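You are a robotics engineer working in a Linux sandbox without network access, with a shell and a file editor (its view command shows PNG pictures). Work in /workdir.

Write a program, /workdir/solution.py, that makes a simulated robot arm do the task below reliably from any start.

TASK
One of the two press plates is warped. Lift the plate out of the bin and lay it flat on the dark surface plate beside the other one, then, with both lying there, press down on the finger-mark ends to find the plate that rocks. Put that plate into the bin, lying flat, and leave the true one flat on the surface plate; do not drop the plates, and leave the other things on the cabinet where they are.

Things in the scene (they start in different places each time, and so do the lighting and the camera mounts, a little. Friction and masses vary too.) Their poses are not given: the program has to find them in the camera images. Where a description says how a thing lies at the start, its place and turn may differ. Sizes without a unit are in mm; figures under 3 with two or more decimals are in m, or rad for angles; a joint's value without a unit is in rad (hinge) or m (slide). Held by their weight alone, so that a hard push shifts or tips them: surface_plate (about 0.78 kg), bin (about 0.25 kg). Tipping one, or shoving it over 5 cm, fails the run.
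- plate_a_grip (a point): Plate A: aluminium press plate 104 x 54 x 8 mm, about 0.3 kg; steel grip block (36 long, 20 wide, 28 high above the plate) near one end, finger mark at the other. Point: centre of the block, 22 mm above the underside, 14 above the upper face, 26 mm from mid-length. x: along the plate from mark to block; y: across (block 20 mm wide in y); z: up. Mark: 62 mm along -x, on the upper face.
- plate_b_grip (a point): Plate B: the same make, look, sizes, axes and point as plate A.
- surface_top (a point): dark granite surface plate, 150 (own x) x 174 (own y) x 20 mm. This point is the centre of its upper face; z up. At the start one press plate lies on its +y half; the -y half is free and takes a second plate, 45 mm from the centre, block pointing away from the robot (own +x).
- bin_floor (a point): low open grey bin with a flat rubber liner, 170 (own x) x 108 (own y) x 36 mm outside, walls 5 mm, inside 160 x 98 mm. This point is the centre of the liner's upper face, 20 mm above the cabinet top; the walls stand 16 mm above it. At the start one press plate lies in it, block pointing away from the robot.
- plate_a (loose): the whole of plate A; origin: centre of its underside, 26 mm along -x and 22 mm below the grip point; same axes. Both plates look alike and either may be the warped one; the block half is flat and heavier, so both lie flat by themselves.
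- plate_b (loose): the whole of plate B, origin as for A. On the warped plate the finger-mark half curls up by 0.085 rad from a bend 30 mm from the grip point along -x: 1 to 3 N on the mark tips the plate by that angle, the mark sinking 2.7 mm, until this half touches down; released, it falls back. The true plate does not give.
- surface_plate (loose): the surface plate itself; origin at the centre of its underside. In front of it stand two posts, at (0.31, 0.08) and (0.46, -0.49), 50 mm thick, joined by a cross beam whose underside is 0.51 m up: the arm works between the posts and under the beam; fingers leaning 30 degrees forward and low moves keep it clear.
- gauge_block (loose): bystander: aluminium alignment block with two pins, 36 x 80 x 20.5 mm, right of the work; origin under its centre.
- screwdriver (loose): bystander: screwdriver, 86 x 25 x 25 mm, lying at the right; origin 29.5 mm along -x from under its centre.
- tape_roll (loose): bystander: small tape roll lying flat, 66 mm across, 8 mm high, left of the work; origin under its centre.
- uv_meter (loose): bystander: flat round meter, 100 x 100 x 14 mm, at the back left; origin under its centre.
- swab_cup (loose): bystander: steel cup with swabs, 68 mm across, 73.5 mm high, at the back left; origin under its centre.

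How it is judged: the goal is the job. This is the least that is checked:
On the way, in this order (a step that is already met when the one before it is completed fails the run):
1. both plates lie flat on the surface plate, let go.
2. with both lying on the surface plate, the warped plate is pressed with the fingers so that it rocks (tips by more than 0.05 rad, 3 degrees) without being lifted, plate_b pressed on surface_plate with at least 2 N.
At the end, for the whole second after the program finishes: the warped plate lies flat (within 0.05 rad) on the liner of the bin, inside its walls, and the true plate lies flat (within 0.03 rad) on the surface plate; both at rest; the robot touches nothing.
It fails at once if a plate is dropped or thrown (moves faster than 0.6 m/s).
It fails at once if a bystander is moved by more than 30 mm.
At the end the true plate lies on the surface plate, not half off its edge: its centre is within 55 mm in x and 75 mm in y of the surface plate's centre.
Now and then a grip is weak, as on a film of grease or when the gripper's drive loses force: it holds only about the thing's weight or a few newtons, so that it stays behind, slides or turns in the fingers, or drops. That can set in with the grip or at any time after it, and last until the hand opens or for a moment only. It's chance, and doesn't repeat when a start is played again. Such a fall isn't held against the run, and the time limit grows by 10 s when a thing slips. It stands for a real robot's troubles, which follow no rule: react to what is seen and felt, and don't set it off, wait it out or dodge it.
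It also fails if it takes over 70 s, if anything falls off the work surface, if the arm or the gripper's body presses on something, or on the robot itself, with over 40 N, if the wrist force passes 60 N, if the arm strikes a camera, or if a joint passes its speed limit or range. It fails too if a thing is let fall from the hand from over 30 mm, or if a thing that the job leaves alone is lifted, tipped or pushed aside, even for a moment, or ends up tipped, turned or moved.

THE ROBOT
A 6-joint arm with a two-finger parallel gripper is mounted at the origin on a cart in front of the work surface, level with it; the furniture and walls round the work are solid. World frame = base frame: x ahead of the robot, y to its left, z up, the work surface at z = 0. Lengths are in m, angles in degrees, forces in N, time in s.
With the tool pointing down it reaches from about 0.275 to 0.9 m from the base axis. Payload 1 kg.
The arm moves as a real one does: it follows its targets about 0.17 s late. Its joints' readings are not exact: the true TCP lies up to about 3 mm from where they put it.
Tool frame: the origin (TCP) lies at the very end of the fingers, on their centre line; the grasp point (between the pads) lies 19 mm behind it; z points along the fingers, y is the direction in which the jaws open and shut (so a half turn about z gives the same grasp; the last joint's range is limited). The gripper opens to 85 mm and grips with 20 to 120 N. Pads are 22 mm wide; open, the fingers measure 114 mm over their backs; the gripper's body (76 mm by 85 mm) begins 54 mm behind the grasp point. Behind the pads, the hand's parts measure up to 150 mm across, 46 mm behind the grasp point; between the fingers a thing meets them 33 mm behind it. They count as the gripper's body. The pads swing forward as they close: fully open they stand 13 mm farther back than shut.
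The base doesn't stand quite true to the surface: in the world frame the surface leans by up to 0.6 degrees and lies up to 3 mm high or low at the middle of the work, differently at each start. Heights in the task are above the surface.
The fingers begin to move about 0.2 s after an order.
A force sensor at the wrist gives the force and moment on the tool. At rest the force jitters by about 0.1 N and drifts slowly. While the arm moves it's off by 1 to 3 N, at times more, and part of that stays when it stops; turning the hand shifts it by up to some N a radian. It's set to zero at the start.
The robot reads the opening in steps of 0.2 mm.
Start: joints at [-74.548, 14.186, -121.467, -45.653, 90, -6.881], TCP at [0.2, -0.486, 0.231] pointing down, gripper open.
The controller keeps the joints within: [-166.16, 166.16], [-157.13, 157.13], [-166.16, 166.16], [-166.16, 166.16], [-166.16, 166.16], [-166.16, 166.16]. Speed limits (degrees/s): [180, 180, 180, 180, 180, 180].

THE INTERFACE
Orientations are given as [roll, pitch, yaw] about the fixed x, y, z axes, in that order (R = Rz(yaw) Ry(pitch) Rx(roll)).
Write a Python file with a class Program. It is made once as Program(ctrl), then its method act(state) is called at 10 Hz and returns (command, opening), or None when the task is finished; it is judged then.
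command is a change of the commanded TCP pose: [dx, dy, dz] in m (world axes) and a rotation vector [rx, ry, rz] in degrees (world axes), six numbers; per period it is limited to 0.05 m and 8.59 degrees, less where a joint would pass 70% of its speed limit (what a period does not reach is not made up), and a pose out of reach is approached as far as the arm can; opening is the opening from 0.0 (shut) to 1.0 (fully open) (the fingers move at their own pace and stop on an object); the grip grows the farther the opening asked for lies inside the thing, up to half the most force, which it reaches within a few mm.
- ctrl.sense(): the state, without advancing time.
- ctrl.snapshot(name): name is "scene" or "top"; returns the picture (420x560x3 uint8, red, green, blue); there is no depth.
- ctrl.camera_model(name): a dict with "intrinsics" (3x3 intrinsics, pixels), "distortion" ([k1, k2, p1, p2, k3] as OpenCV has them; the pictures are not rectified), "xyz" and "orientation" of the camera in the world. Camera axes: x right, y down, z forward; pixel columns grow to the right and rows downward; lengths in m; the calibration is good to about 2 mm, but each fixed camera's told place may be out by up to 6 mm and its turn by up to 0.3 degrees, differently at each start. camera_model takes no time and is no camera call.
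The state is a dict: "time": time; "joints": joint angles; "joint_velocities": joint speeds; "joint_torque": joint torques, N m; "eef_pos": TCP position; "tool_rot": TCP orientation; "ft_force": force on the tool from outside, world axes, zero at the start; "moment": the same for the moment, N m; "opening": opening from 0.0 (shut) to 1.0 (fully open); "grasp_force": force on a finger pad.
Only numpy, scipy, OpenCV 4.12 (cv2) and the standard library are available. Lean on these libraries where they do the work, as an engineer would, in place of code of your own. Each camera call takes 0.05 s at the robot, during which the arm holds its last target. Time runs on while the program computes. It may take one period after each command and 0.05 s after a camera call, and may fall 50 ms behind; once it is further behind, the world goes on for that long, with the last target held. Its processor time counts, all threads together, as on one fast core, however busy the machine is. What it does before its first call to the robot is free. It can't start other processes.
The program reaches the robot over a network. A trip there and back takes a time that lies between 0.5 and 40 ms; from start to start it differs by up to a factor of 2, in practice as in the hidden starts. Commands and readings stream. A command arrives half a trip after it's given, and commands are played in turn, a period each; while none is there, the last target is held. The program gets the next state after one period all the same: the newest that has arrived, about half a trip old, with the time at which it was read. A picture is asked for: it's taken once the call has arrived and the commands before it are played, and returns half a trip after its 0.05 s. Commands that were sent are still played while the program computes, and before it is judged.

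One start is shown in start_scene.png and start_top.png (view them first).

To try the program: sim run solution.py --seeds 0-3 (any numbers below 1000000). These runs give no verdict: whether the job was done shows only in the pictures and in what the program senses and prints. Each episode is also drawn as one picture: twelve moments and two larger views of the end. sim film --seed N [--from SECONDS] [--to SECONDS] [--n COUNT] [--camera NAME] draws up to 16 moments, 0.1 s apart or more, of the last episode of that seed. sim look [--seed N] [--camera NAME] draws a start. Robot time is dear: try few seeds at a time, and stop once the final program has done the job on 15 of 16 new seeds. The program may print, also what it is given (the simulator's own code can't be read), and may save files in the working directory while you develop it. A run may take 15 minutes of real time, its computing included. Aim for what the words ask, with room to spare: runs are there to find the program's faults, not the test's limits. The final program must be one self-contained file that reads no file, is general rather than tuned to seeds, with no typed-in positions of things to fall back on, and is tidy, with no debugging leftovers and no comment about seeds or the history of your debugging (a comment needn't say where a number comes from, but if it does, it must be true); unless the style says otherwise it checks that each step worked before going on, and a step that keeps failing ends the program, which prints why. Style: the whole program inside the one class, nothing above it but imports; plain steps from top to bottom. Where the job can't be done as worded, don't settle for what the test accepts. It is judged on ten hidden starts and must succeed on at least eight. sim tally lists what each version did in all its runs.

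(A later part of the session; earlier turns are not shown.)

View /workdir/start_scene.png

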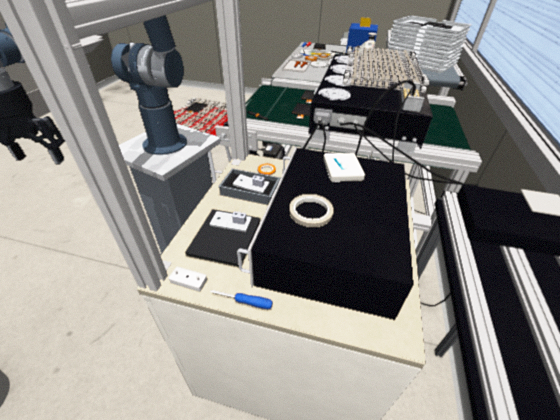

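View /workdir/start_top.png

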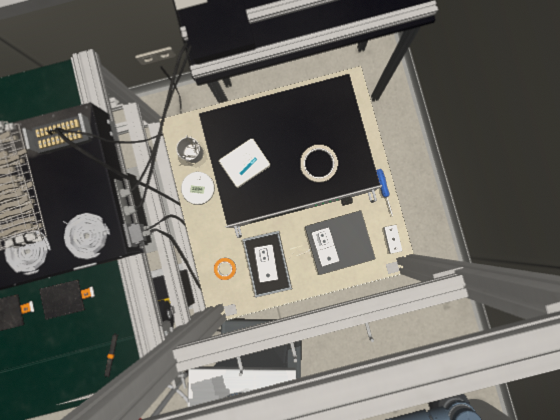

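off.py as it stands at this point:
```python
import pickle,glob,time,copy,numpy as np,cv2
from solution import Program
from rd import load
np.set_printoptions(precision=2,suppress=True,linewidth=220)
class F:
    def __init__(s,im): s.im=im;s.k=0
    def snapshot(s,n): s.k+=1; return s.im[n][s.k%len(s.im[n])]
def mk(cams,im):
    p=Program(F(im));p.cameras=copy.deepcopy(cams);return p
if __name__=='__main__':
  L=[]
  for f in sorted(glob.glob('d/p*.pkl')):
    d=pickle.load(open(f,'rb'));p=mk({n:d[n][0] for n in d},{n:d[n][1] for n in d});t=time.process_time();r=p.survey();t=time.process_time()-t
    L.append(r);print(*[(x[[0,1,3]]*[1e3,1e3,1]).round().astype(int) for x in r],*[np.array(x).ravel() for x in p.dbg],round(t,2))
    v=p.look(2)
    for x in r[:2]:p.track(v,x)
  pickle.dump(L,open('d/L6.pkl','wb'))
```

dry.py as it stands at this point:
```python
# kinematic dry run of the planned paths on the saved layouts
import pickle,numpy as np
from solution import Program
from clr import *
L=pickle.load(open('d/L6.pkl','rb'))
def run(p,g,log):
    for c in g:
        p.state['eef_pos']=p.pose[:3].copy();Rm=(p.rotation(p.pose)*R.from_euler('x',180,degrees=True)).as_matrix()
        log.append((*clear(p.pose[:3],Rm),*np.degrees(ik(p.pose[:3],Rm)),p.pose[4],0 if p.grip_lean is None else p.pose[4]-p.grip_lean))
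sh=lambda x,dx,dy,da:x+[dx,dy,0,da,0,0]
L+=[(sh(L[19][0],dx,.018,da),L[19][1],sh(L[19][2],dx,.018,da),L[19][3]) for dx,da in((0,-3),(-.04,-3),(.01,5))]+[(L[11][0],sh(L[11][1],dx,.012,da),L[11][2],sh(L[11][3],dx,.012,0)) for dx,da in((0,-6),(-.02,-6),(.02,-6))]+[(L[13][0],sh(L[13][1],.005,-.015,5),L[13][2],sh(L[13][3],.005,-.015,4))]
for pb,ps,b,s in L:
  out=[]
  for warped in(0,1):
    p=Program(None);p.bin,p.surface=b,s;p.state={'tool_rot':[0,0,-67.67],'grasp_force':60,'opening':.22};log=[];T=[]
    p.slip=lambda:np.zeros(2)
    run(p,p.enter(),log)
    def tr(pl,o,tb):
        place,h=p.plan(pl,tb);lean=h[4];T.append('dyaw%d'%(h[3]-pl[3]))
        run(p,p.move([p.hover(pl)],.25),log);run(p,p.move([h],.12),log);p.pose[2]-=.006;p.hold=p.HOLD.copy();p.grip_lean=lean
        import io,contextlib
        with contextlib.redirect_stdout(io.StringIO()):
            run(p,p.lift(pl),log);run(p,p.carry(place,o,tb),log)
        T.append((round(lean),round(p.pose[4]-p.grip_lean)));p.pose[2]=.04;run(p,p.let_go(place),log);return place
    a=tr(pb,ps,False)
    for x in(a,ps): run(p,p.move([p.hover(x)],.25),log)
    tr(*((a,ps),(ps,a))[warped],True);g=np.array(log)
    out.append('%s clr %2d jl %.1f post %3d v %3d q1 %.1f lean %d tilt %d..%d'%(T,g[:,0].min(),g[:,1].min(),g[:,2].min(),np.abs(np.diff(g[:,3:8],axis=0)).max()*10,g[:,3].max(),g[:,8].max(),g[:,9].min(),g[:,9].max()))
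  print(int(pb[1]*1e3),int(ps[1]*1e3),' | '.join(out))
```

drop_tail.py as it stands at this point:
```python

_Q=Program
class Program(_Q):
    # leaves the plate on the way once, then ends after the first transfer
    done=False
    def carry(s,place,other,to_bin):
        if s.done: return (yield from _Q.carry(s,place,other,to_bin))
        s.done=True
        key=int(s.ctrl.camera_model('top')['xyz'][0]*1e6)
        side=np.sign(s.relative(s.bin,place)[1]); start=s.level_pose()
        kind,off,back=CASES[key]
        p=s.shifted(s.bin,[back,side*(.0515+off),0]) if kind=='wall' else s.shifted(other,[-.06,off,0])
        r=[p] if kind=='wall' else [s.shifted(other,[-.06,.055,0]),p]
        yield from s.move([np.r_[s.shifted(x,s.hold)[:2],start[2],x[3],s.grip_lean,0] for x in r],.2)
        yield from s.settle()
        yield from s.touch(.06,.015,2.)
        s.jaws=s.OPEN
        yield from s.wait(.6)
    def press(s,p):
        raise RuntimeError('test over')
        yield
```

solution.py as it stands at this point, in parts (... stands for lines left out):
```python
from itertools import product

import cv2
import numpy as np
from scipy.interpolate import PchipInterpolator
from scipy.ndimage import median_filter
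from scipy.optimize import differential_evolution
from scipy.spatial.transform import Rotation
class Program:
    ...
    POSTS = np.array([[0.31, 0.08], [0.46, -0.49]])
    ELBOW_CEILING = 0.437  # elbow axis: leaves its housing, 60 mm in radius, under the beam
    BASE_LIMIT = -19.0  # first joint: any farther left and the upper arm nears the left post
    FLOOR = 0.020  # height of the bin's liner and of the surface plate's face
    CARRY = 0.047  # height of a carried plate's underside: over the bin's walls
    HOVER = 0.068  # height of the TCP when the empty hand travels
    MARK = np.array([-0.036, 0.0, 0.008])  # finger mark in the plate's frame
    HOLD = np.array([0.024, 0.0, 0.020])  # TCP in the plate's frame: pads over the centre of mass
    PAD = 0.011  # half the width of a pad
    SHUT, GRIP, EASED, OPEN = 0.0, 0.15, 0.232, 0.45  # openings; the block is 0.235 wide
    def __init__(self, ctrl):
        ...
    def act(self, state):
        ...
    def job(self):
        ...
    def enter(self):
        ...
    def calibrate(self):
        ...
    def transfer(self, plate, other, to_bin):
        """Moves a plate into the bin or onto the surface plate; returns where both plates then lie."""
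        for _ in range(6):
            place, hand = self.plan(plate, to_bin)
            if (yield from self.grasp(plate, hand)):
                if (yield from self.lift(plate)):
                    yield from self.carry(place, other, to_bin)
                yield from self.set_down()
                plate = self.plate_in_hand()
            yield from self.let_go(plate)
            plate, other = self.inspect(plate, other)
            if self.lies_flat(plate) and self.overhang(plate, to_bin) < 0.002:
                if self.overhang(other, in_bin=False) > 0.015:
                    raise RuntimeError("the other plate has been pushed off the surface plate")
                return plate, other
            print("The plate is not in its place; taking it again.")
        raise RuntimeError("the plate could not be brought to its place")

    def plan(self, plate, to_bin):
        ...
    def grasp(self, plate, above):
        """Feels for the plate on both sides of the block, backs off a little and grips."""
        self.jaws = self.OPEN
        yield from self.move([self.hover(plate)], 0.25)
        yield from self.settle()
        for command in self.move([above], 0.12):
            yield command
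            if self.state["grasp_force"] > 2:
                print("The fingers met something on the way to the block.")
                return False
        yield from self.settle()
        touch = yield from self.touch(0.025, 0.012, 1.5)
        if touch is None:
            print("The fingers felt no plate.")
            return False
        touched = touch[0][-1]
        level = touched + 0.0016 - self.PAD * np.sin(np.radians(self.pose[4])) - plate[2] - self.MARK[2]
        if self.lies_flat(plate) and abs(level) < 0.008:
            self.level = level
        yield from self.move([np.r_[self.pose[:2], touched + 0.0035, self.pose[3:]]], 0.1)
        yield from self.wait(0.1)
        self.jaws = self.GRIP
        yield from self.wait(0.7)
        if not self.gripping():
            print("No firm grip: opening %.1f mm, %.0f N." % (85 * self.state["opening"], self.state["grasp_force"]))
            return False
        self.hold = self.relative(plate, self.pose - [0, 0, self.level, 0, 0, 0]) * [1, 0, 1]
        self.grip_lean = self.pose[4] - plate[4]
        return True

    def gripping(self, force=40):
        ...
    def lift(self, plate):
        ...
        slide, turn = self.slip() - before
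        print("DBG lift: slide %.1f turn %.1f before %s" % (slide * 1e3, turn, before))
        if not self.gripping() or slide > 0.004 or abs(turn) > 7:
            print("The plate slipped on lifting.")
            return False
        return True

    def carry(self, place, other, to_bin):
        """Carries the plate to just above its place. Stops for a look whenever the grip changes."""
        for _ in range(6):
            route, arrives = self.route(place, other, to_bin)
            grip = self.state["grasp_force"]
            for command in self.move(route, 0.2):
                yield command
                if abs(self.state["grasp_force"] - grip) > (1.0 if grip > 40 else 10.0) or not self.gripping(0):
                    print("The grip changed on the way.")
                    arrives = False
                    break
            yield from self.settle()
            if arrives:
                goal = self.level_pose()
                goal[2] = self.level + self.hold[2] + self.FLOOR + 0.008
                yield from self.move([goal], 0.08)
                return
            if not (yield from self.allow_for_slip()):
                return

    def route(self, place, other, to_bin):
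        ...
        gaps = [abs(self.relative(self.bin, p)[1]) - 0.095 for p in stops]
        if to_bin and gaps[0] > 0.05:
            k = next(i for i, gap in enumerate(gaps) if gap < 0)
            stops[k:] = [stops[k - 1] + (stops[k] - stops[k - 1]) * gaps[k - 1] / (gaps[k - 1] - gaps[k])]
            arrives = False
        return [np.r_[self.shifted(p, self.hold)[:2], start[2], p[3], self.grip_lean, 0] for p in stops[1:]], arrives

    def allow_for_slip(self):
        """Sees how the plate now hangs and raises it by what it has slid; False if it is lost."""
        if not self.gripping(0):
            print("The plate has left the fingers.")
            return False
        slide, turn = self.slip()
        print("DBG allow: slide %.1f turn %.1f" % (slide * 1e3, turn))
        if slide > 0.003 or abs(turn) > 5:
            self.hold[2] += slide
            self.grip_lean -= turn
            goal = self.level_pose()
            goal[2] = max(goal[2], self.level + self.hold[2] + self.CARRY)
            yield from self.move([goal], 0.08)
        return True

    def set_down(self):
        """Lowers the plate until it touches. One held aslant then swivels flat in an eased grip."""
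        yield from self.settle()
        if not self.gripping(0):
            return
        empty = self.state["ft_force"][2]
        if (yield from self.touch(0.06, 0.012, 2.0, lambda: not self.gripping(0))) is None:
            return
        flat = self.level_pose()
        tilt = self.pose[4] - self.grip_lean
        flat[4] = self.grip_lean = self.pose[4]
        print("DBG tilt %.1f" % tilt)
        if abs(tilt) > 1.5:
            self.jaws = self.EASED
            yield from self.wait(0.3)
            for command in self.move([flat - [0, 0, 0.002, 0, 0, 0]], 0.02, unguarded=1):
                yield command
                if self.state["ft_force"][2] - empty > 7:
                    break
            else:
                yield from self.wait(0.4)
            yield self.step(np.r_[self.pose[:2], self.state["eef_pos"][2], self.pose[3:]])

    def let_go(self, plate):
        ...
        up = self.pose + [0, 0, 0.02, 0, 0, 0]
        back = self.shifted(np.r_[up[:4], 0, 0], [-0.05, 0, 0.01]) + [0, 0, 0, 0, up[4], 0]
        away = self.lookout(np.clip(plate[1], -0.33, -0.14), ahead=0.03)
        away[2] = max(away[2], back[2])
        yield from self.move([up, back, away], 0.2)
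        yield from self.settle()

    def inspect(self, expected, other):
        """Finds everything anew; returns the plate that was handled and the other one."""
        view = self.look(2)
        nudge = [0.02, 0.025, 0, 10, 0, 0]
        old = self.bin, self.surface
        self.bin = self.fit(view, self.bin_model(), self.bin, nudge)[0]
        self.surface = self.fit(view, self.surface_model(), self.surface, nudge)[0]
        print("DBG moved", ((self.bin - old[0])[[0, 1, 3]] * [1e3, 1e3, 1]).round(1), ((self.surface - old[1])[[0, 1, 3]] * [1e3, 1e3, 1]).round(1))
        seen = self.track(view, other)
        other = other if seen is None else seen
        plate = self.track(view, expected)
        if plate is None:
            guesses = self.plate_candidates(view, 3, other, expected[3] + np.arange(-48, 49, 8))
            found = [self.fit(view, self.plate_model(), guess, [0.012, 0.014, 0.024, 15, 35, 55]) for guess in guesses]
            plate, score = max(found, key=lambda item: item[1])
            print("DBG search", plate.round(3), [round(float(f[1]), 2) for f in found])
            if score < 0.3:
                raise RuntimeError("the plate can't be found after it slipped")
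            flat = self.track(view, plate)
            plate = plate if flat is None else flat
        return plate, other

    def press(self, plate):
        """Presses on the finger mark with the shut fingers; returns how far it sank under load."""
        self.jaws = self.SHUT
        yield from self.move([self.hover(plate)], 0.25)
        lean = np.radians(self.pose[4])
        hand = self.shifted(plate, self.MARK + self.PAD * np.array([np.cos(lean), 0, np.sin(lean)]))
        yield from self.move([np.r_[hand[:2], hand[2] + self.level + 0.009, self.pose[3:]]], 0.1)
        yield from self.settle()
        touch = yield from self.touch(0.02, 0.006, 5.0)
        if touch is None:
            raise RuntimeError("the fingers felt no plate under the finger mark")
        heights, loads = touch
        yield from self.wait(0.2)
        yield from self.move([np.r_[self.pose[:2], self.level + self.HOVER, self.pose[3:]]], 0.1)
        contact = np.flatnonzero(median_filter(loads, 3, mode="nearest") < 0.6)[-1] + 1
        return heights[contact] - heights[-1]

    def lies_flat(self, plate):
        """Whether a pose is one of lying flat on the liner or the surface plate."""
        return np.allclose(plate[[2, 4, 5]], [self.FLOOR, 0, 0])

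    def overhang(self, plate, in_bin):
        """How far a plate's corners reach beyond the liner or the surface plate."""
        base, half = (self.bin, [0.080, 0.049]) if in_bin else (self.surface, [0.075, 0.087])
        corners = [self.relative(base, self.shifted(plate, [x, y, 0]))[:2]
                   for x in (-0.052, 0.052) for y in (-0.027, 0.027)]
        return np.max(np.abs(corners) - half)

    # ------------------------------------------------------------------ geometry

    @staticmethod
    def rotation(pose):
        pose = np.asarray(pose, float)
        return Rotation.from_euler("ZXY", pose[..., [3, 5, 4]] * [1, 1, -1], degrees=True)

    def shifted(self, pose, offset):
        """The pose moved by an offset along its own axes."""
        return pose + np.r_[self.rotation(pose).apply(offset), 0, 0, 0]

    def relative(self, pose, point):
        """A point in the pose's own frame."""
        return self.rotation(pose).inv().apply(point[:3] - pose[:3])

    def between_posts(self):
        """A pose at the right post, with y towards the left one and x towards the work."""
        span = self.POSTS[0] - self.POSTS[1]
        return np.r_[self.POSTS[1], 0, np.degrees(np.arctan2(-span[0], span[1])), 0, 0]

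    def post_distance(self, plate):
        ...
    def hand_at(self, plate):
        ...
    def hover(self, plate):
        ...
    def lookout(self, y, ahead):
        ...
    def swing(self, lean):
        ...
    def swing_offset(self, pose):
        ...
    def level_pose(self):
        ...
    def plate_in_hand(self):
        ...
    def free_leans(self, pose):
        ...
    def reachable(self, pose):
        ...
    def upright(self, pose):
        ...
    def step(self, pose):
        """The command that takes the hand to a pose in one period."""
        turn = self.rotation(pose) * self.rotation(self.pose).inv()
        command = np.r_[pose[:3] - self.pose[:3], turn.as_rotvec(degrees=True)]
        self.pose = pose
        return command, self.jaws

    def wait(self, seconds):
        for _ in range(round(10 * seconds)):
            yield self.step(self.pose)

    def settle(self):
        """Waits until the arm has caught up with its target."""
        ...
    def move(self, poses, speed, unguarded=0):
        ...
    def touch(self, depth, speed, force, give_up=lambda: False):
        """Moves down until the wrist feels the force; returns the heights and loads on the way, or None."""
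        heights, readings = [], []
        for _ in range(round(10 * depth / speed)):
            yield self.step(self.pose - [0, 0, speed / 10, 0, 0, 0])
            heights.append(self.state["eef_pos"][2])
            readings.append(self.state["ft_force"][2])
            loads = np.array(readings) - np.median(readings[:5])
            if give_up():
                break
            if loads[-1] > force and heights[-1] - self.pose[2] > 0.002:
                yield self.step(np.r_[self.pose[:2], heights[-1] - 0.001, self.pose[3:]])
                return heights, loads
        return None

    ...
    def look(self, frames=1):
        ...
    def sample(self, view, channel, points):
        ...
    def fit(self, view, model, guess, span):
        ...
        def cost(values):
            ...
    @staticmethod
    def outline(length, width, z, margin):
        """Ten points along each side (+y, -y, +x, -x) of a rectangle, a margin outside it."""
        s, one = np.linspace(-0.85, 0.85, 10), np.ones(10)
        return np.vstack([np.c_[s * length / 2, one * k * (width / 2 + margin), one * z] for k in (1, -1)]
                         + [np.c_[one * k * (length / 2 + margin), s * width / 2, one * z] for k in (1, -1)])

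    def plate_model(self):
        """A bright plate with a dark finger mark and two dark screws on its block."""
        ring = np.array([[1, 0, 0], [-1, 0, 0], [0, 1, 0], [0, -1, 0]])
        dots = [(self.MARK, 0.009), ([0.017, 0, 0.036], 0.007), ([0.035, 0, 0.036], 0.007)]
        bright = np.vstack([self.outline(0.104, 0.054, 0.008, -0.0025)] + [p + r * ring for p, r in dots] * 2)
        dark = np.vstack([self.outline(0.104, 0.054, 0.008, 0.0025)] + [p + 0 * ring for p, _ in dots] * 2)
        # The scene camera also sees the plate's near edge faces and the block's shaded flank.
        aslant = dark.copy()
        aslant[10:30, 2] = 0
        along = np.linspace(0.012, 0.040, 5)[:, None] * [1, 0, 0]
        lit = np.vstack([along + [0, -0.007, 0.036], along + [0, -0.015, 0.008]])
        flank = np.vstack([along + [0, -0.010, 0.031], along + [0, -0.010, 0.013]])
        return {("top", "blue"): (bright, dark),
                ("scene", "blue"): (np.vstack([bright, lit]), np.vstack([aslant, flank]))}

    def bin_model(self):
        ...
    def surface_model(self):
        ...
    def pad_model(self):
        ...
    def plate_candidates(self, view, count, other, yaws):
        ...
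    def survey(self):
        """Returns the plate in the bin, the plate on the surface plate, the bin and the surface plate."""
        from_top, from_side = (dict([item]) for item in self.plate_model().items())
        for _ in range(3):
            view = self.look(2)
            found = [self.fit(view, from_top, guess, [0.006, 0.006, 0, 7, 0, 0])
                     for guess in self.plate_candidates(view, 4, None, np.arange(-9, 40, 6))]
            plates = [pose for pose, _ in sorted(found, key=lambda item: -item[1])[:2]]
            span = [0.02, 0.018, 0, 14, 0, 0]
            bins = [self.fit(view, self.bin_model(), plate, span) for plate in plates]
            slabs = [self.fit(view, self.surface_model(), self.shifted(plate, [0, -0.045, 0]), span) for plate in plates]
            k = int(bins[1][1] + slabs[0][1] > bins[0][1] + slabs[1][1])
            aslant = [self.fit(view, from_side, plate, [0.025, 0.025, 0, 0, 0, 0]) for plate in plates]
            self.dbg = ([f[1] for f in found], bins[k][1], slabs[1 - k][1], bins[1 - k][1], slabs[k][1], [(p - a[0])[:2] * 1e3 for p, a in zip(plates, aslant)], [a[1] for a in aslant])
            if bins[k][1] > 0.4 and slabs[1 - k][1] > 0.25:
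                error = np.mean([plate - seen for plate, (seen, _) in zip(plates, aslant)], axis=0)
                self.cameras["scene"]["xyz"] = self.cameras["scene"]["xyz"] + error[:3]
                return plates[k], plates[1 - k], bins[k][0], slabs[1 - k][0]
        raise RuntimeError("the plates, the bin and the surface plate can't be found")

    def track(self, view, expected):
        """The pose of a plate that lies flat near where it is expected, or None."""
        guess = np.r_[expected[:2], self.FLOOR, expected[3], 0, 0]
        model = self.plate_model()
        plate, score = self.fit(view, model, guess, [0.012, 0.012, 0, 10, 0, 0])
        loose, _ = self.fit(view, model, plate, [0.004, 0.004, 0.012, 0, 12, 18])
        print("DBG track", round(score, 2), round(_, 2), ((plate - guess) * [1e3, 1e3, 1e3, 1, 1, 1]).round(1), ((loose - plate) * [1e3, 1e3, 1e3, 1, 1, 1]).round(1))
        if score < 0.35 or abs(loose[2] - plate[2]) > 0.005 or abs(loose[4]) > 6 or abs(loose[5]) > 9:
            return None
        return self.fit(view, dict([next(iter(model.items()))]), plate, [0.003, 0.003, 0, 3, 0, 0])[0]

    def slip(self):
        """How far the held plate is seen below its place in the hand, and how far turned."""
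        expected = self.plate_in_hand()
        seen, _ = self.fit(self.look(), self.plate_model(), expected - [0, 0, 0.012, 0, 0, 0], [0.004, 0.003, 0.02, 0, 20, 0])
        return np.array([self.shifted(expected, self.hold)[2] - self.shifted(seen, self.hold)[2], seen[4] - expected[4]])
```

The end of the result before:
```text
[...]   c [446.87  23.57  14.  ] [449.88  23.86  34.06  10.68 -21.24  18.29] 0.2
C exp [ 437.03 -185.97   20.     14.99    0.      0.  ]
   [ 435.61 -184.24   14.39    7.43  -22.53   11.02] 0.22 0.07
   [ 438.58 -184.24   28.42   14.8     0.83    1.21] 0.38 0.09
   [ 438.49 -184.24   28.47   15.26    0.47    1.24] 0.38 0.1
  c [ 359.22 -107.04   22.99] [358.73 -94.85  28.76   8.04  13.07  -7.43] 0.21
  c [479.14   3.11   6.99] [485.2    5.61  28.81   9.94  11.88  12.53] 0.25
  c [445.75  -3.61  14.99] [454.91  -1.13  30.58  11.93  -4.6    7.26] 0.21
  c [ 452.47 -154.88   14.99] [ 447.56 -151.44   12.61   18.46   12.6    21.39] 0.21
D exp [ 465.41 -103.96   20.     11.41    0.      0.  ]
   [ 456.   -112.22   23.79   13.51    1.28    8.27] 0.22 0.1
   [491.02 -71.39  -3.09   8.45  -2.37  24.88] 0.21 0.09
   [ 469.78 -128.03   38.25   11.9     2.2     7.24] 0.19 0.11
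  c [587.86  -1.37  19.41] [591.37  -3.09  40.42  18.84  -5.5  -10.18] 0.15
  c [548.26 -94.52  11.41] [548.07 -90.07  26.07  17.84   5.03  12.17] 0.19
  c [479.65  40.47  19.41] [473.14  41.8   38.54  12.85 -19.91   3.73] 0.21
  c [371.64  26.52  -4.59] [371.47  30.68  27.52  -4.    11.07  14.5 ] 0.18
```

```bash
cd /workdir; cat > edit2.py <<'E'
import re
s=open('solution.py').read()
def rep(a,b):
    global s
    assert a in s,a
    s=s.replace(a,b)
a=s.index("    def carry(self");b=s.index("    def allow_for_slip")
s=s[:a]+'''    def carry(self, place, other):
        """Carries the plate to just above its place. Stops for a look whenever the grip changes."""
        for _ in range(5):
            if (yield from self.while_grip_holds(self.move(self.route(place, other), 0.2), self.settle())):
                goal = self.level_pose()
                goal[2] = self.level + self.hold[2] + self.FLOOR + 0.008
                if not (yield from self.while_grip_holds(self.move([goal], 0.06))):
                    yield self.stop_descent()
                return
            yield from self.settle()
            if not (yield from self.allow_for_slip()):
                return

    def while_grip_holds(self, *motions):
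        """Plays the motions; False as soon as the pad force shows that the plate has shifted."""
        grip = self.state["grasp_force"]
        tolerance = 1.0 if self.gripping() else 10.0
        for command in chain(*motions):
            yield command
            if abs(self.state["grasp_force"] - grip) > tolerance or not self.gripping(0):
                print("The grip changed on the way.")
                return False
        return True

    def route(self, place, other):
        """The hand's way to the place at its present height, passing behind the other plate's block."""
        start = self.level_pose()
        plate = self.shifted(np.r_[start[:4], 0, 0], -self.hold)
        here, there = (self.relative(other, p)[1] for p in (plate, place))
        stops = []
        if here * np.sign(there) < 0.05:
            for y in np.clip([here, there], -0.055, 0.055):
                stop = self.shifted(other, [-0.060, y, 0])
                stop[3] -= np.interp(stop[1], [-0.25, -0.15], [10, 0])  # on the right, less yaw lowers the elbow
                stops.append(stop)
        return [np.r_[self.shifted(p, self.hold)[:2], start[2], p[3], self.grip_lean, 0] for p in stops + [place]]

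'''+s[b:]
rep("self.carry(place, other, to_bin)","self.carry(place, other)")
rep("from itertools import product","from itertools import chain, product")
rep("if slide > 0.003 or abs(turn) > 5:\n            self.hold[2] += slide\n            self.grip_lean -= turn\n","if abs(turn) > 7:\n            self.grip_lean -= turn\n        if slide > 0.003 or abs(turn) > 7:\n            self.hold[2] += max(slide, 0)\n")
rep("            yield self.step(np.r_[self.pose[:2], self.state[\"eef_pos\"][2], self.pose[3:]])\n","            yield self.stop_descent()\n")
rep("                yield self.step(np.r_[self.pose[:2], heights[-1] - 0.001, self.pose[3:]])\n","                yield self.stop_descent(0.001)\n")
rep("    def wait(self, seconds):",'''    def stop_descent(self, preload=0.0):
        """The command that takes back the part of a descent which the arm has not yet made."""
        return self.step(np.r_[self.pose[:2], self.state["eef_pos"][2] - preload, self.pose[3:]])

    def wait(self, seconds):''')
rep("""            if give_up():
                break
""","""            if give_up():
                yield self.stop_descent()
                break
""")
rep("""                print("The fingers met something on the way to the block.")
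""","""                print("The fingers met something on the way to the block.")
                yield self.stop_descent()
""")
rep("            if self.lies_flat(plate) and self.overhang(plate, to_bin) < 0.002:","""            beside = np.min(abs(self.corners(plate, other)[:, 1])) > 0.030
            if self.lies_flat(plate) and beside and self.overhang(plate, to_bin) < -0.002:""")
a=s.index("    def overhang(self");b=s.index("    # ------------------------------------------------------------------ geometry")
s=s[:a]+'''    def overhang(self, plate, in_bin):
        """How far a plate reaches beyond the liner or the surface plate; negative if it lies within."""
        base, half = (self.bin, [0.080, 0.049]) if in_bin else (self.surface, [0.075, 0.087])
        return np.max(abs(self.corners(plate, base)) - half)

'''+s[b:]
rep("    def between_posts(self):",'''    def corners(self, plate, frame):
        """The x and y of a plate's corners in the frame of another pose."""
        return np.array([self.relative(frame, self.shifted(plate, [x, y, 0]))[:2]
                         for x, y in product((-0.052, 0.052), (-0.027, 0.027))])

    def between_posts(self):''')
a=s.index("    def inspect(self");b=s.index("    def press(self")
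s=s[:a]+'''    def inspect(self, expected, other):
        """Finds everything anew; returns the plate that was handled and the other one."""
        view = self.look(2)
        nudge = [0.02, 0.025, 0, 10, 0, 0]
        self.bin = self.fit(view, self.bin_model(), self.bin, nudge)[0]
        self.surface = self.fit(view, self.surface_model(), self.surface, nudge)[0]
        seen = self.track(view, other)
        plate = self.track(view, expected)
        if plate is None:
            plate = self.search(view, expected, other)
        return plate, other if seen is None else seen

'''+s[b:]
a=s.index("    def track(self");b=s.index("    def slip(self")
s=s[:a]+'''    def track(self, view, expected):
        """The pose of a plate that lies flat near where it is expected, or None."""
        guess = np.r_[expected[:2], self.FLOOR, expected[3], 0, 0]
        plate, score = self.fit(view, self.plate_model(), guess, [0.012, 0.012, 0, 10, 0, 0])
        free, _ = self.fit(view, self.plate_model(), plate, [0.004, 0.004, 0.012, 0, 12, 18])
        if score < 0.38 or abs(free[2] - plate[2]) > 0.006 or abs(free[4]) > 7 or abs(free[5]) > 9:
            return None
        return self.fit(view, self.plate_model("top"), plate, [0.003, 0.003, 0, 3, 0, 0])[0]

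    def search(self, view, expected, other):
        """The pose of a plate that has fallen, and may lean on something, block upwards."""
        last = np.r_[expected[:2], self.FLOOR, expected[3], 0, 0]
        guesses = [self.shifted(last, [0, y, 0]) for y in np.linspace(-0.045, 0.045, 7)]
        guesses += self.plate_candidates(view, 3, other, last[3] + np.arange(-48, 49, 8))
        found = [self.fit(view, self.plate_model(), guess, [0.022, 0.02, 0.024, 20, 35, 55]) for guess in guesses]
        found = [(pose, score) for pose, score in found if score > 0.3 and np.hypot(*(pose - other)[:2]) > 0.03]
        if not found:
            raise RuntimeError("the plate is not to be seen with its block upwards; it may have rolled over")
        plate = max(found, key=lambda item: item[1])[0]
        flat = self.track(view, plate)
        return plate if flat is None else flat

'''+s[b:]
rep("    def plate_model(self):","    def plate_model(self, only=None):")
rep('''        return {("top", "blue"): (bright, dark),
                ("scene", "blue"): (np.vstack([bright, lit]), np.vstack([aslant, flank]))}''','''        pairs = {"top": (bright, dark), "scene": (np.vstack([bright, lit]), np.vstack([aslant, flank]))}
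        return {(name, "blue"): pair for name, pair in pairs.items() if only in (None, name)}''')
rep("        from_top, from_side = (dict([item]) for item in self.plate_model().items())\n",'        from_top, from_side = self.plate_model("top"), self.plate_model("scene")\n')
s=re.sub(r" *self\.dbg = .*\n","",s);s=re.sub(r' *print\("DBG.*\n',"",s)
open('solution.py','w').write(s)
E
python3 edit2.py; sed -i 's/p.carry(place,o,tb)/p.carry(place,o)/' dry.py; python3 dry.py | cut -c1-130 | tail -4; sed -i 's/def carry(s,place,other,to_bin)/def carry(s,place,other)/; s/_Q.carry(s,place,other,to_bin)/_Q.carry(s,place,other)/' drop_tail.py
cat > cal.py <<'E'
from off import *
for f in sorted(glob.glob('d/r5*.pkl')):
    C,S,P=load(f[3:-4]);P=[p for p in P if 2<p[2]['time']<6.5]
    if not P: continue
    t=P[0][2]['time'];st=P[0][2];pose=[s[1] for s in S if s[0]['time']<t][-1]
    p=mk(C,{n:[q[1] for q in P if q[0]==n and q[2]['time']==t] for n in C});v=p.look(2);h=np.r_[st['eef_pos'],pose[3:]]
    x,s=p.fit(v,p.pad_model(),h,[.016,.016,0,0,0,0])
    g=np.array([[a,b,0] for a in np.arange(-16,17) for b in np.arange(-16,17)])*1e-3+h[:3];A=p.rotation(h).as_matrix().T
    (ch,(b,d)),=p.pad_model().items();sc=np.tanh((p.sample(v,ch,b@A+g[:,None])-p.sample(v,ch,d@A+g[:,None]))/.6).mean(1)
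    r=(g-x[:3])@A.T
    print(f,round(s,2),'grid',sc.max().round(2),'best >4mm aside',sc[abs(r[:,1])>.004].max().round(2),'>5mm along',sc[abs((g-x[:3])[:,0])>.005].max().round(2))
E
python3 cal.py; cat solution.py
```

```text
-210 3 ['dyaw0', (43, 0), 'dyaw0', (43, 0)] clr 14 jl 1.4 post 147 v 108 q1 -19.0 lean 48 tilt 0..5 | ['dyaw0', (43, 0), 'dyaw15',
-210 3 ['dyaw0', (45, 0), 'dyaw0', (45, 0)] clr 14 jl 1.5 post 147 v 108 q1 -19.1 lean 48 tilt 0..3 | ['dyaw0', (45, 0), 'dyaw16',
-210 3 ['dyaw0', (46, 0), 'dyaw0', (46, 0)] clr 14 jl 1.7 post 147 v 108 q1 -19.0 lean 48 tilt 0..1 | ['dyaw0', (46, 0), 'dyaw15',
-101 -299 ['dyaw0', (52, 0), 'dyaw0', (51, 0)] clr 20 jl 1.6 post   2 v 108 q1 -34.5 lean 57 tilt 0..2 | ['dyaw0', (52, 0), 'dyaw0
d/r522077.pkl 0.71 grid 0.71 best >4mm aside 0.34 >5mm along 0.45
d/r522273.pkl 0.73 grid 0.73 best >4mm aside 0.5 >5mm along 0.5
d/r526913.pkl 0.72 grid 0.72 best >4mm aside 0.24 >5mm along 0.44
d/r530342.pkl 0.71 grid 0.7 best >4mm aside 0.37 >5mm along 0.47
d/r533595.pkl 0.73 grid 0.72 best >4mm aside 0.46 >5mm along 0.46
d/r533864.pkl 0.71 grid 0.7 best >4mm aside 0.58 >5mm along 0.58
d/r537791.pkl 0.72 grid 0.71 best >4mm aside 0.57 >5mm along 0.47
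d/r544374.pkl 0.55 grid 0.54 best >4mm aside 0.17 >5mm along 0.31
d/r544978.pkl 0.74 grid 0.74 best >4mm aside 0.34 >5mm along 0.45
d/r548762.pkl 0.55 grid 0.55 best >4mm aside 0.3 >5mm along 0.3
d/r550506.pkl 0.74 grid 0.73 best >4mm aside 0.26 >5mm along 0.42
d/r558384.pkl 0.61 grid 0.6 best >4mm aside 0.21 >5mm along 0.35
d/r560243.pkl 0.7 grid 0.7 best >4mm aside 0.66 >5mm along 0.42
d/r561352.pkl 0.76 grid 0.76 best >4mm aside 0.3 >5mm along 0.48
from itertools import chain, product

import cv2
import numpy as np
from scipy.interpolate import PchipInterpolator
from scipy.ndimage import median_filter
from scipy.optimize import differential_evolution
from scipy.spatial.transform import Rotation


class Program:
    """Finds the warped press plate by pressing on both, and puts it into the bin.

    A pose is [x, y, z, yaw, pitch, roll] in m and degrees, pitch counted nose up. A plate's
    pose is that of the centre of its underside. The hand's pose is that of the TCP, and its
    pitch is the lean: how far the fingers point forward from straight down.
    """

    POSTS = np.array([[0.31, 0.08], [0.46, -0.49]])
    ELBOW_CEILING = 0.437  # elbow axis: leaves its housing, 60 mm in radius, under the beam
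    BASE_LIMIT = -19.0  # first joint: any farther left and the upper arm nears the left post
    FLOOR = 0.020  # height of the bin's liner and of the surface plate's face
    CARRY = 0.047  # height of a carried plate's underside: over the bin's walls
    HOVER = 0.068  # height of the TCP when the empty hand travels
    MARK = np.array([-0.036, 0.0, 0.008])  # finger mark in the plate's frame
    HOLD = np.array([0.024, 0.0, 0.020])  # TCP in the plate's frame: pads over the centre of mass
    PAD = 0.011  # half the width of a pad
    SHUT, GRIP, EASED, OPEN = 0.0, 0.15, 0.232, 0.45  # openings; the block is 0.235 wide

    def __init__(self, ctrl):
        self.ctrl = ctrl
        self.state = None
        self.cameras = {}
        self.pose = None  # commanded pose of the hand
        self.jaws = 1.0  # commanded opening
        self.grip_lean = None  # while a plate is held: the lean at which it hangs level
        self.hold = None  # while a plate is held: the TCP in its frame
        self.bin = self.surface = None  # poses of the liner's and the surface plate's upper faces
        self.level = 0.0  # height of the cabinet top as the arm feels it
        self.steps = self.job()

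    def act(self, state):
        self.state = state
        try:
            return next(self.steps, None)
        except RuntimeError as why:
            print("Stopped:", why)
            return None

    # ------------------------------------------------------------------ the job

    def job(self):
        # 1. Find the plates, the bin and the surface plate.
        self.cameras = {name: self.ctrl.camera_model(name) for name in ("top", "scene")}
        first, second, self.bin, self.surface = self.survey()

        # 2. Reach in under the beam, and line the cameras up with the hand.
        yield from self.enter()
        error = yield from self.calibrate()
        first, second, self.bin, self.surface = (p + error for p in (first, second, self.bin, self.surface))

        # 3. Lay the plate from the bin beside the other one.
        plates = yield from self.transfer(first, second, to_bin=False)

        # 4. Press on both finger marks; exactly one of them must give.
        for _ in range(3):
            gives = []
            for plate in plates:
                gives.append((yield from self.press(plate)))
            print("The marks give by %.1f and %.1f mm." % (1e3 * gives[0], 1e3 * gives[1]))
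            if min(gives) < 0.0012 < max(gives) and np.ptp(gives) > 0.001:
                break
        else:
            raise RuntimeError("pressing does not tell the plates apart")
        true, warped = (plates[i] for i in np.argsort(gives))

        # 5. Put the warped plate into the bin.
        yield from self.transfer(warped, true, to_bin=True)
        print("Done: the warped plate is in the bin, the true one on the surface plate.")

    def enter(self):
        """Folds the elbow down behind the frame, then brings the shut fingers in between the posts."""
        self.pose = np.array([0.2, -0.486, 0.231, self.state["tool_rot"][2], 0.0, 0.0])
        self.jaws = self.SHUT
        gateway = [[0.30, -0.40, 0.11, -30, 42, 0], [0.39, -0.30, 0.08, 0, 49, 0]]
        yield from self.move(gateway + [self.lookout(-0.24, ahead=0.08)], 0.25, unguarded=len(gateway))

    def calibrate(self):
        """Finds the pads in the top view, corrects both cameras, and returns the correction."""
        for y in (-0.28, -0.20, -0.32):
            yield from self.settle()
            yield from self.wait(0.1)
            hand = np.r_[self.state["eef_pos"], self.pose[3:]]
            seen, score = self.fit(self.look(2), self.pad_model(), hand, [0.016, 0.016, 0, 0, 0, 0])
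            if score > 0.45:
                for camera in self.cameras.values():
                    camera["xyz"] = camera["xyz"] + (hand - seen)[:3]
                return hand - seen
            yield from self.move([self.lookout(y, ahead=0.08)], 0.2)
        raise RuntimeError("the fingers can't be found in the top view")

    def transfer(self, plate, other, to_bin):
        """Moves a plate into the bin or onto the surface plate; returns where both plates then lie."""
        for _ in range(6):
            place, hand = self.plan(plate, to_bin)
            if (yield from self.grasp(plate, hand)):
                if (yield from self.lift(plate)):
                    yield from self.carry(place, other)
                yield from self.set_down()
                plate = self.plate_in_hand()
            yield from self.let_go(plate)
            plate, other = self.inspect(plate, other)
            beside = np.min(abs(self.corners(plate, other)[:, 1])) > 0.030
            if self.lies_flat(plate) and beside and self.overhang(plate, to_bin) < -0.002:
                if self.overhang(other, in_bin=False) > 0.015:
                    raise RuntimeError("the other plate has been pushed off the surface plate")
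                return plate, other
            print("The plate is not in its place; taking it again.")
        raise RuntimeError("the plate could not be brought to its place")

    def plan(self, plate, to_bin):
        """Chooses the plate's place and the hand's pose over the block so that it arrives most nearly level."""
        if self.post_distance(plate) < 0.07:
            raise RuntimeError("the plate points at the right post, which leaves no room for the wrist")
        centre = self.bin if to_bin else self.shifted(self.surface, [0, -0.045, 0])
        least = self.upright(self.hand_at(plate))
        options = []
        for along, turn in product((0, -0.011, 0.011), (0, -6, 6, 12, 18)):
            place = self.shifted(centre, [along, 0, 0]) + [0, 0, 0, turn, 0, 0]
            leans = self.free_leans(self.hand_at(place))
            if len(leans) and self.overhang(place, to_bin) < -0.006:
                hand = least.copy()
                hand[4] = np.clip(least[4] - plate[4] + 1, min(leans[0] + 3, leans[-1]), leans[-1]) + plate[4]
                hand = self.reachable(hand)
                tilt = np.min(abs(leans - (hand[4] - plate[4])))
                crowding = max(0.11 - self.post_distance(place), 0)
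                options.append((tilt + 0.025 * turn ** 2 + 20 * abs(along) + 500 * crowding, place, hand))
        if not options:
            raise RuntimeError("the arm can't reach the plate's place through the frame")
        return min(options, key=lambda option: option[0])[1:]

    def grasp(self, plate, above):
        """Feels for the plate on both sides of the block, backs off a little and grips."""
        self.jaws = self.OPEN
        yield from self.move([self.hover(plate)], 0.25)
        yield from self.settle()
        for command in self.move([above], 0.12):
            yield command
            if self.state["grasp_force"] > 2:
                print("The fingers met something on the way to the block.")
                yield self.stop_descent()
                return False
        yield from self.settle()
        touch = yield from self.touch(0.025, 0.012, 1.5)
        if touch is None:
            print("The fingers felt no plate.")
            return False
        touched = touch[0][-1]
        level = touched + 0.0016 - self.PAD * np.sin(np.radians(self.pose[4])) - plate[2] - self.MARK[2]
        if self.lies_flat(plate) and abs(level) < 0.008:
            self.level = level
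        yield from self.move([np.r_[self.pose[:2], touched + 0.0035, self.pose[3:]]], 0.1)
        yield from self.wait(0.1)
        self.jaws = self.GRIP
        yield from self.wait(0.7)
        if not self.gripping():
            print("No firm grip: opening %.1f mm, %.0f N." % (85 * self.state["opening"], self.state["grasp_force"]))
            return False
        self.hold = self.relative(plate, self.pose - [0, 0, self.level, 0, 0, 0]) * [1, 0, 1]
        self.grip_lean = self.pose[4] - plate[4]
        return True

    def gripping(self, force=40):
        return 0.19 < self.state["opening"] < 0.28 and self.state["grasp_force"] > force

    def lift(self, plate):
        """Lifts the plate and checks that it came along."""
        before = self.slip()
        goal = self.level_pose()
        goal[2] = self.level + self.hold[2] + max(self.CARRY, plate[2] + 0.016)
        goal[5] = 0
        yield from self.move([goal], 0.1)
        yield from self.settle()
        if not self.lies_flat(plate):
            return (yield from self.allow_for_slip())
        slide, turn = self.slip() - before
        if not self.gripping() or slide > 0.004 or abs(turn) > 7:
            print("The plate slipped on lifting.")
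            return False
        return True

    def carry(self, place, other):
        """Carries the plate to just above its place. Stops for a look whenever the grip changes."""
        for _ in range(5):
            if (yield from self.while_grip_holds(self.move(self.route(place, other), 0.2), self.settle())):
                goal = self.level_pose()
                goal[2] = self.level + self.hold[2] + self.FLOOR + 0.008
                if not (yield from self.while_grip_holds(self.move([goal], 0.06))):
                    yield self.stop_descent()
                return
            yield from self.settle()
            if not (yield from self.allow_for_slip()):
                return

    def while_grip_holds(self, *motions):
        """Plays the motions; False as soon as the pad force shows that the plate has shifted."""
        grip = self.state["grasp_force"]
        tolerance = 1.0 if self.gripping() else 10.0
        for command in chain(*motions):
            yield command
            if abs(self.state["grasp_force"] - grip) > tolerance or not self.gripping(0):
                print("The grip changed on the way.")
                return False
        return True

    def route(self, place, other):
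        """The hand's way to the place at its present height, passing behind the other plate's block."""
        start = self.level_pose()
        plate = self.shifted(np.r_[start[:4], 0, 0], -self.hold)
        here, there = (self.relative(other, p)[1] for p in (plate, place))
        stops = []
        if here * np.sign(there) < 0.05:
            for y in np.clip([here, there], -0.055, 0.055):
                stop = self.shifted(other, [-0.060, y, 0])
                stop[3] -= np.interp(stop[1], [-0.25, -0.15], [10, 0])  # on the right, less yaw lowers the elbow
                stops.append(stop)
        return [np.r_[self.shifted(p, self.hold)[:2], start[2], p[3], self.grip_lean, 0] for p in stops + [place]]

    def allow_for_slip(self):
        """Sees how the plate now hangs and raises it by what it has slid; False if it is lost."""
        if not self.gripping(0):
            print("The plate has left the fingers.")
            return False
        slide, turn = self.slip()
        if abs(turn) > 7:
            self.grip_lean -= turn
        if slide > 0.003 or abs(turn) > 7:
            self.hold[2] += max(slide, 0)
            goal = self.level_pose()
            goal[2] = max(goal[2], self.level + self.hold[2] + self.CARRY)
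            yield from self.move([goal], 0.08)
        return True

    def set_down(self):
        """Lowers the plate until it touches. One held aslant then swivels flat in an eased grip."""
        yield from self.settle()
        if not self.gripping(0):
            return
        empty = self.state["ft_force"][2]
        if (yield from self.touch(0.06, 0.012, 2.0, lambda: not self.gripping(0))) is None:
            return
        flat = self.level_pose()
        tilt = self.pose[4] - self.grip_lean
        flat[4] = self.grip_lean = self.pose[4]
        if abs(tilt) > 1.5:
            self.jaws = self.EASED
            yield from self.wait(0.3)
            for command in self.move([flat - [0, 0, 0.002, 0, 0, 0]], 0.02, unguarded=1):
                yield command
                if self.state["ft_force"][2] - empty > 7:
                    break
            else:
                yield from self.wait(0.4)
            yield self.stop_descent()

    def let_go(self, plate):
        """Opens, rises off the plate and draws back to where the arm hides nothing."""
        self.grip_lean = None
        self.jaws = self.OPEN
        yield from self.wait(0.3)
        up = self.pose + [0, 0, 0.02, 0, 0, 0]
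        back = self.shifted(np.r_[up[:4], 0, 0], [-0.05, 0, 0.01]) + [0, 0, 0, 0, up[4], 0]
        away = self.lookout(np.clip(plate[1], -0.33, -0.14), ahead=0.03)
        away[2] = max(away[2], back[2])
        yield from self.move([up, back, away], 0.2)
        yield from self.settle()

    def inspect(self, expected, other):
        """Finds everything anew; returns the plate that was handled and the other one."""
        view = self.look(2)
        nudge = [0.02, 0.025, 0, 10, 0, 0]
< truncated lines 300-392 >
...[3])), ahead * np.sin(np.radians(pose[3])), up, 0, 0, 0])

    def level_pose(self):
        """The hand's pose if the held plate were level, with its lower end where it is."""
        pose = self.pose - self.swing_offset(self.pose)
        if self.grip_lean is not None:
            pose[4] = self.grip_lean
        return pose

    def plate_in_hand(self):
        """Where the plate is if it has stayed as it was gripped."""
        pose = np.r_[self.state["eef_pos"], self.pose[3:]] - [0, 0, self.level, 0, self.grip_lean, 0]
        return self.shifted(pose, -self.hold)

    def free_leans(self, pose):
        """The leans that keep the arm under the beam, off the left post and within its joints' range."""
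        shoulder_height, side, upper_arm, forearm, wrist, tool = 0.2957, 0.0629, 0.4142, 0.3346, 0.1858, 0.2268
        leans = np.arange(10.0, 72.0, 0.1)
        ahead, up = self.swing(leans)
        fingers = self.rotation([0, 0, 0, pose[3], 0, pose[5]]).apply(
            np.c_[np.sin(np.radians(leans)), 0 * leans, -np.cos(np.radians(leans))]).T
        x = pose[0] + ahead * np.cos(np.radians(pose[3])) - tool * fingers[0]
        y = pose[1] + ahead * np.sin(np.radians(pose[3])) - tool * fingers[1]
        z = pose[2] + up - tool * fingers[2]
        reach = np.sqrt(x ** 2 + y ** 2 - side ** 2)
        base = np.arctan2(y, x) - np.arctan2(side, reach)
        link = np.arctan2(-fingers[2], fingers[0] * np.cos(base) + fingers[1] * np.sin(base))
        r, h = reach - wrist * np.sin(link), z - shoulder_height - wrist * np.cos(link)
        elbow = np.arccos(np.clip((r ** 2 + h ** 2 - upper_arm ** 2 - forearm ** 2) / (2 * upper_arm * forearm), -1, 1))
        shoulder = np.arctan2(r, h) - np.arctan2(forearm * np.sin(elbow), upper_arm + forearm * np.cos(elbow))
        under_beam = shoulder_height + upper_arm * np.cos(shoulder) < self.ELBOW_CEILING + min(self.level, 0)
        off_post = base < np.radians(self.BASE_LIMIT)
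        in_range = np.maximum(elbow, shoulder + elbow - link) < np.radians(164.5)
        return leans[under_beam & off_post & in_range]

    def reachable(self, pose):
        """The pose with the nearest free lean; turned to the left first if no lean is free."""
        for turn in np.arange(0, 25, 0.25):
            turned = pose + np.array([0, 0, 0, turn, 0, 0])
            leans = self.free_leans(turned)
            if len(leans):
                turned[4] = np.clip(pose[4], leans[0], leans[-1])
                return turned
        raise RuntimeError("the arm can't reach (%.2f, %.2f, %.2f) through the frame" % tuple(pose[:3]))

    def upright(self, pose):
        """The reachable pose that leans only a little more than it must."""
        return self.reachable(self.reachable(pose * [1, 1, 1, 1, 0, 1]) + [0, 0, 0, 0, 2, 0])

    # ------------------------------------------------------------------ motion

    def step(self, pose):
        """The command that takes the hand to a pose in one period."""
        turn = self.rotation(pose) * self.rotation(self.pose).inv()
        command = np.r_[pose[:3] - self.pose[:3], turn.as_rotvec(degrees=True)]
        self.pose = pose
        return command, self.jaws

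    def stop_descent(self, preload=0.0):
        """The command that takes back the part of a descent which the arm has not yet made."""
        return self.step(np.r_[self.pose[:2], self.state["eef_pos"][2] - preload, self.pose[3:]])

    def wait(self, seconds):
        for _ in range(round(10 * seconds)):
            yield self.step(self.pose)

    def settle(self):
        """Waits until the arm has caught up with its target."""
        for _ in range(8):
            yield self.step(self.pose)
            if np.linalg.norm(self.state["eef_pos"] - self.pose[:3]) < 0.0018:
                return

    def move(self, poses, speed, unguarded=0):
        """Moves smoothly through poses. After the first `unguarded`, they give way to the arm's limits."""
        poses = np.array([self.level_pose(), *poses], float)
        legs = np.linalg.norm(np.diff(poses, axis=0) * [1, 1, 1, 0.003, 0.003, 0.003], axis=1)
        arc = np.r_[0, np.cumsum(legs + 1e-6)]
        path = PchipInterpolator(arc, poses)
        count = int(np.ceil(10 * (np.pi / 2 * arc[-1] / speed + 0.1)))
        for s in arc[-1] * (1 - np.cos(np.pi * np.arange(1, count + 1) / count)) / 2:
            pose = path(s)
            if s > arc[unguarded] + 1e-9:
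                pose = self.reachable(pose)
            yield self.step(pose + self.swing_offset(pose))

    def touch(self, depth, speed, force, give_up=lambda: False):
        """Moves down until the wrist feels the force; returns the heights and loads on the way, or None."""
        heights, readings = [], []
        for _ in range(round(10 * depth / speed)):
            yield self.step(self.pose - [0, 0, speed / 10, 0, 0, 0])
            heights.append(self.state["eef_pos"][2])
            readings.append(self.state["ft_force"][2])
            loads = np.array(readings) - np.median(readings[:5])
            if give_up():
                yield self.stop_descent()
                break
            if loads[-1] > force and heights[-1] - self.pose[2] > 0.002:
                yield self.stop_descent(0.001)
                return heights, loads
        return None

    # ------------------------------------------------------------------ vision

    def look(self, frames=1):
        """Log brightness of each view. Blue best sets metal off from the cabinet, red the granite."""
        view = {}
        for name in self.cameras:
            picture = np.mean([self.ctrl.snapshot(name) for _ in range(frames)], axis=0, dtype=np.float32)
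            red, _, blue = cv2.split(np.log(cv2.GaussianBlur(picture, (0, 0), 0.6) + 30))
            view[name, "red"], view[name, "blue"] = red, blue
        return view

    def sample(self, view, channel, points):
        """The brightness at an array of rows of world points."""
        camera = self.cameras[channel[0]]
        rays = (points - camera["xyz"]) @ Rotation.from_euler("xyz", camera["orientation"], degrees=True).as_matrix()
        u, v = rays[..., 0] / rays[..., 2], rays[..., 1] / rays[..., 2]
        stretch = 1 + camera["distortion"][0] * (u * u + v * v)
        (fx, _, cx), (_, fy, cy), _ = camera["intrinsics"]
        return cv2.remap(view[channel], np.float32(fx * u * stretch + cx), np.float32(fy * v * stretch + cy),
                         cv2.INTER_LINEAR, borderMode=cv2.BORDER_REPLICATE)

    def fit(self, view, model, guess, span):
        """The pose within guess +- span at which a model's contrasts show best, and their score.

        A model gives, for each picture, points that should be bright and their darker partners.
        """
        free = np.flatnonzero(span)

        def cost(values):
            poses = np.tile(guess, (values.shape[1], 1))
            poses[:, free] += values.T * np.asarray(span)[free]
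            axes = self.rotation(poses).as_matrix().transpose(0, 2, 1)
            score = 0
            for channel, pair in model.items():
                bright, dark = (self.sample(view, channel, points @ axes + poses[:, None, :3]) for points in pair)
                score = score + np.tanh((bright - dark) / 0.6).mean(axis=1) / len(model)
            return -score

        best = differential_evolution(cost, [(-1, 1)] * len(free), popsize=20, maxiter=10 * len(free), tol=0.003,
                                      mutation=(0.4, 0.9), recombination=0.9, polish=False, vectorized=True,
                                      updating="deferred", seed=0)
        pose = np.array(guess, float)
        pose[free] += best.x * np.asarray(span)[free]
        return pose, -best.fun

    @staticmethod
    def outline(length, width, z, margin):
        """Ten points along each side (+y, -y, +x, -x) of a rectangle, a margin outside it."""
        s, one = np.linspace(-0.85, 0.85, 10), np.ones(10)
        return np.vstack([np.c_[s * length / 2, one * k * (width / 2 + margin), one * z] for k in (1, -1)]
                         + [np.c_[one * k * (length / 2 + margin), s * width / 2, one * z] for k in (1, -1)])

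    def plate_model(self, only=None):
        """A bright plate with a dark finger mark and two dark screws on its block."""
        ring = np.array([[1, 0, 0], [-1, 0, 0], [0, 1, 0], [0, -1, 0]])
        dots = [(self.MARK, 0.009), ([0.017, 0, 0.036], 0.007), ([0.035, 0, 0.036], 0.007)]
        bright = np.vstack([self.outline(0.104, 0.054, 0.008, -0.0025)] + [p + r * ring for p, r in dots] * 2)
        dark = np.vstack([self.outline(0.104, 0.054, 0.008, 0.0025)] + [p + 0 * ring for p, _ in dots] * 2)
        # The scene camera also sees the plate's near edge faces and the block's shaded flank.
        aslant = dark.copy()
        aslant[10:30, 2] = 0
        along = np.linspace(0.012, 0.040, 5)[:, None] * [1, 0, 0]
        lit = np.vstack([along + [0, -0.007, 0.036], along + [0, -0.015, 0.008]])
        flank = np.vstack([along + [0, -0.010, 0.031], along + [0, -0.010, 0.013]])
        pairs = {"top": (bright, dark), "scene": (np.vstack([bright, lit]), np.vstack([aslant, flank]))}
        return {(name, "blue"): pair for name, pair in pairs.items() if only in (None, name)}

    def bin_model(self):
        """A light rim round a dark liner."""
        return {("top", "red"): (self.outline(0.160, 0.098, 0.016, 0.003), self.outline(0.160, 0.098, 0.016, -0.004))}

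    def surface_model(self):
        """A dark slab on the light cabinet top."""
        return {("top", "red"): (self.outline(0.150, 0.174, 0, 0.003), self.outline(0.150, 0.174, 0, -0.003))}

    def pad_model(self):
        """The light upper edges of the shut pads, framed by the black fingers."""
        sides = [(side, z) for side in (-1, 1) for z in np.linspace(0.008, 0.034, 6)]
        ends = [-0.004, -0.003, 0.003, 0.004] * 2
        bright = [[self.PAD, 0.004 * side, z] for side, z in sides] + [[self.PAD, y, 0.0345] for y in ends]
        dark = [[self.PAD, 0.0095 * side, z] for side, z in sides] + [[self.PAD, y, 0.0405] for y in ends]
        return {("top", "red"): (np.array(bright), np.array(dark))}

    def plate_candidates(self, view, count, other, yaws):
        """Rough poses of the most plate-like patches on the strip of cabinet behind the posts."""
        cell = 0.002
        strip = self.shifted(self.between_posts(), [0, 0, self.FLOOR + 0.008])
        width = np.linalg.norm(self.POSTS[0] - self.POSTS[1])
        x, y = np.meshgrid(np.arange(0, 0.25, cell), np.arange(0, width, cell), indexing="ij")
        points = strip[:3] + np.stack([x, y, 0 * x], -1) @ self.rotation(strip).as_matrix().T
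        plan = self.sample(view, ("top", "blue"), points)
        x, y = np.meshgrid(*[cell * np.arange(-35, 36)] * 2, indexing="ij")
        responses = []
        for turn in np.radians(yaws - strip[3]):
            edge = np.maximum(abs(x * np.cos(turn) + y * np.sin(turn)) - 0.052,
                              abs(y * np.cos(turn) - x * np.sin(turn)) - 0.027)
            inside, outside = (edge < 0) & (edge > -0.012), (edge > 0) & (edge < 0.008)
            responses.append(cv2.filter2D(plan, -1, inside / inside.sum() - outside / outside.sum()))
        response, best_yaw = np.max(responses, axis=0), yaws[np.argmax(responses, axis=0)]
        candidates, taken = [], other
        for _ in range(count):
            if taken is not None:
                response[np.linalg.norm(points[..., :2] - taken[:2], axis=-1) < 0.03] = -np.inf
            peak = np.unravel_index(response.argmax(), response.shape)
            taken = np.r_[points[peak][:2], self.FLOOR, best_yaw[peak], 0, 0]
            candidates.append(taken)
        return candidates

    def survey(self):
        """Returns the plate in the bin, the plate on the surface plate, the bin and the surface plate."""
        from_top, from_side = self.plate_model("top"), self.plate_model("scene")
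        for _ in range(3):
            view = self.look(2)
            found = [self.fit(view, from_top, guess, [0.006, 0.006, 0, 7, 0, 0])
                     for guess in self.plate_candidates(view, 4, None, np.arange(-9, 40, 6))]
            plates = [pose for pose, _ in sorted(found, key=lambda item: -item[1])[:2]]
            span = [0.02, 0.018, 0, 14, 0, 0]
            bins = [self.fit(view, self.bin_model(), plate, span) for plate in plates]
            slabs = [self.fit(view, self.surface_model(), self.shifted(plate, [0, -0.045, 0]), span) for plate in plates]
            k = int(bins[1][1] + slabs[0][1] > bins[0][1] + slabs[1][1])
            aslant = [self.fit(view, from_side, plate, [0.025, 0.025, 0, 0, 0, 0]) for plate in plates]
            if bins[k][1] > 0.4 and slabs[1 - k][1] > 0.25:
                error = np.mean([plate - seen for plate, (seen, _) in zip(plates, aslant)], axis=0)
                self.cameras["scene"]["xyz"] = self.cameras["scene"]["xyz"] + error[:3]
                return plates[k], plates[1 - k], bins[k][0], slabs[1 - k][0]
        raise RuntimeError("the plates, the bin and the surface plate can't be found")

    def track(self, view, expected):
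        """The pose of a plate that lies flat near where it is expected, or None."""
        guess = np.r_[expected[:2], self.FLOOR, expected[3], 0, 0]
        plate, score = self.fit(view, self.plate_model(), guess, [0.012, 0.012, 0, 10, 0, 0])
        free, _ = self.fit(view, self.plate_model(), plate, [0.004, 0.004, 0.012, 0, 12, 18])
        if score < 0.38 or abs(free[2] - plate[2]) > 0.006 or abs(free[4]) > 7 or abs(free[5]) > 9:
            return None
        return self.fit(view, self.plate_model("top"), plate, [0.003, 0.003, 0, 3, 0, 0])[0]

    def search(self, view, expected, other):
        """The pose of a plate that has fallen, and may lean on something, block upwards."""
        last = np.r_[expected[:2], self.FLOOR, expected[3], 0, 0]
        guesses = [self.shifted(last, [0, y, 0]) for y in np.linspace(-0.045, 0.045, 7)]
        guesses += self.plate_candidates(view, 3, other, last[3] + np.arange(-48, 49, 8))
        found = [self.fit(view, self.plate_model(), guess, [0.022, 0.02, 0.024, 20, 35, 55]) for guess in guesses]
        found = [(pose, score) for pose, score in found if score > 0.3 and np.hypot(*(pose - other)[:2]) > 0.03]
        if not found:
            raise RuntimeError("the plate is not to be seen with its block upwards; it may have rolled over")
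        plate = max(found, key=lambda item: item[1])[0]
        flat = self.track(view, plate)
        return plate if flat is None else flat

    def slip(self):
        """How far the held plate is seen below its place in the hand, and how far turned."""
        expected = self.plate_in_hand()
        seen, _ = self.fit(self.look(), self.plate_model(), expected - [0, 0, 0.012, 0, 0, 0], [0.004, 0.003, 0.02, 0, 20, 0])
        return np.array([self.shifted(expected, self.hold)[2] - self.shifted(seen, self.hold)[2], seen[4] - expected[4]])
```

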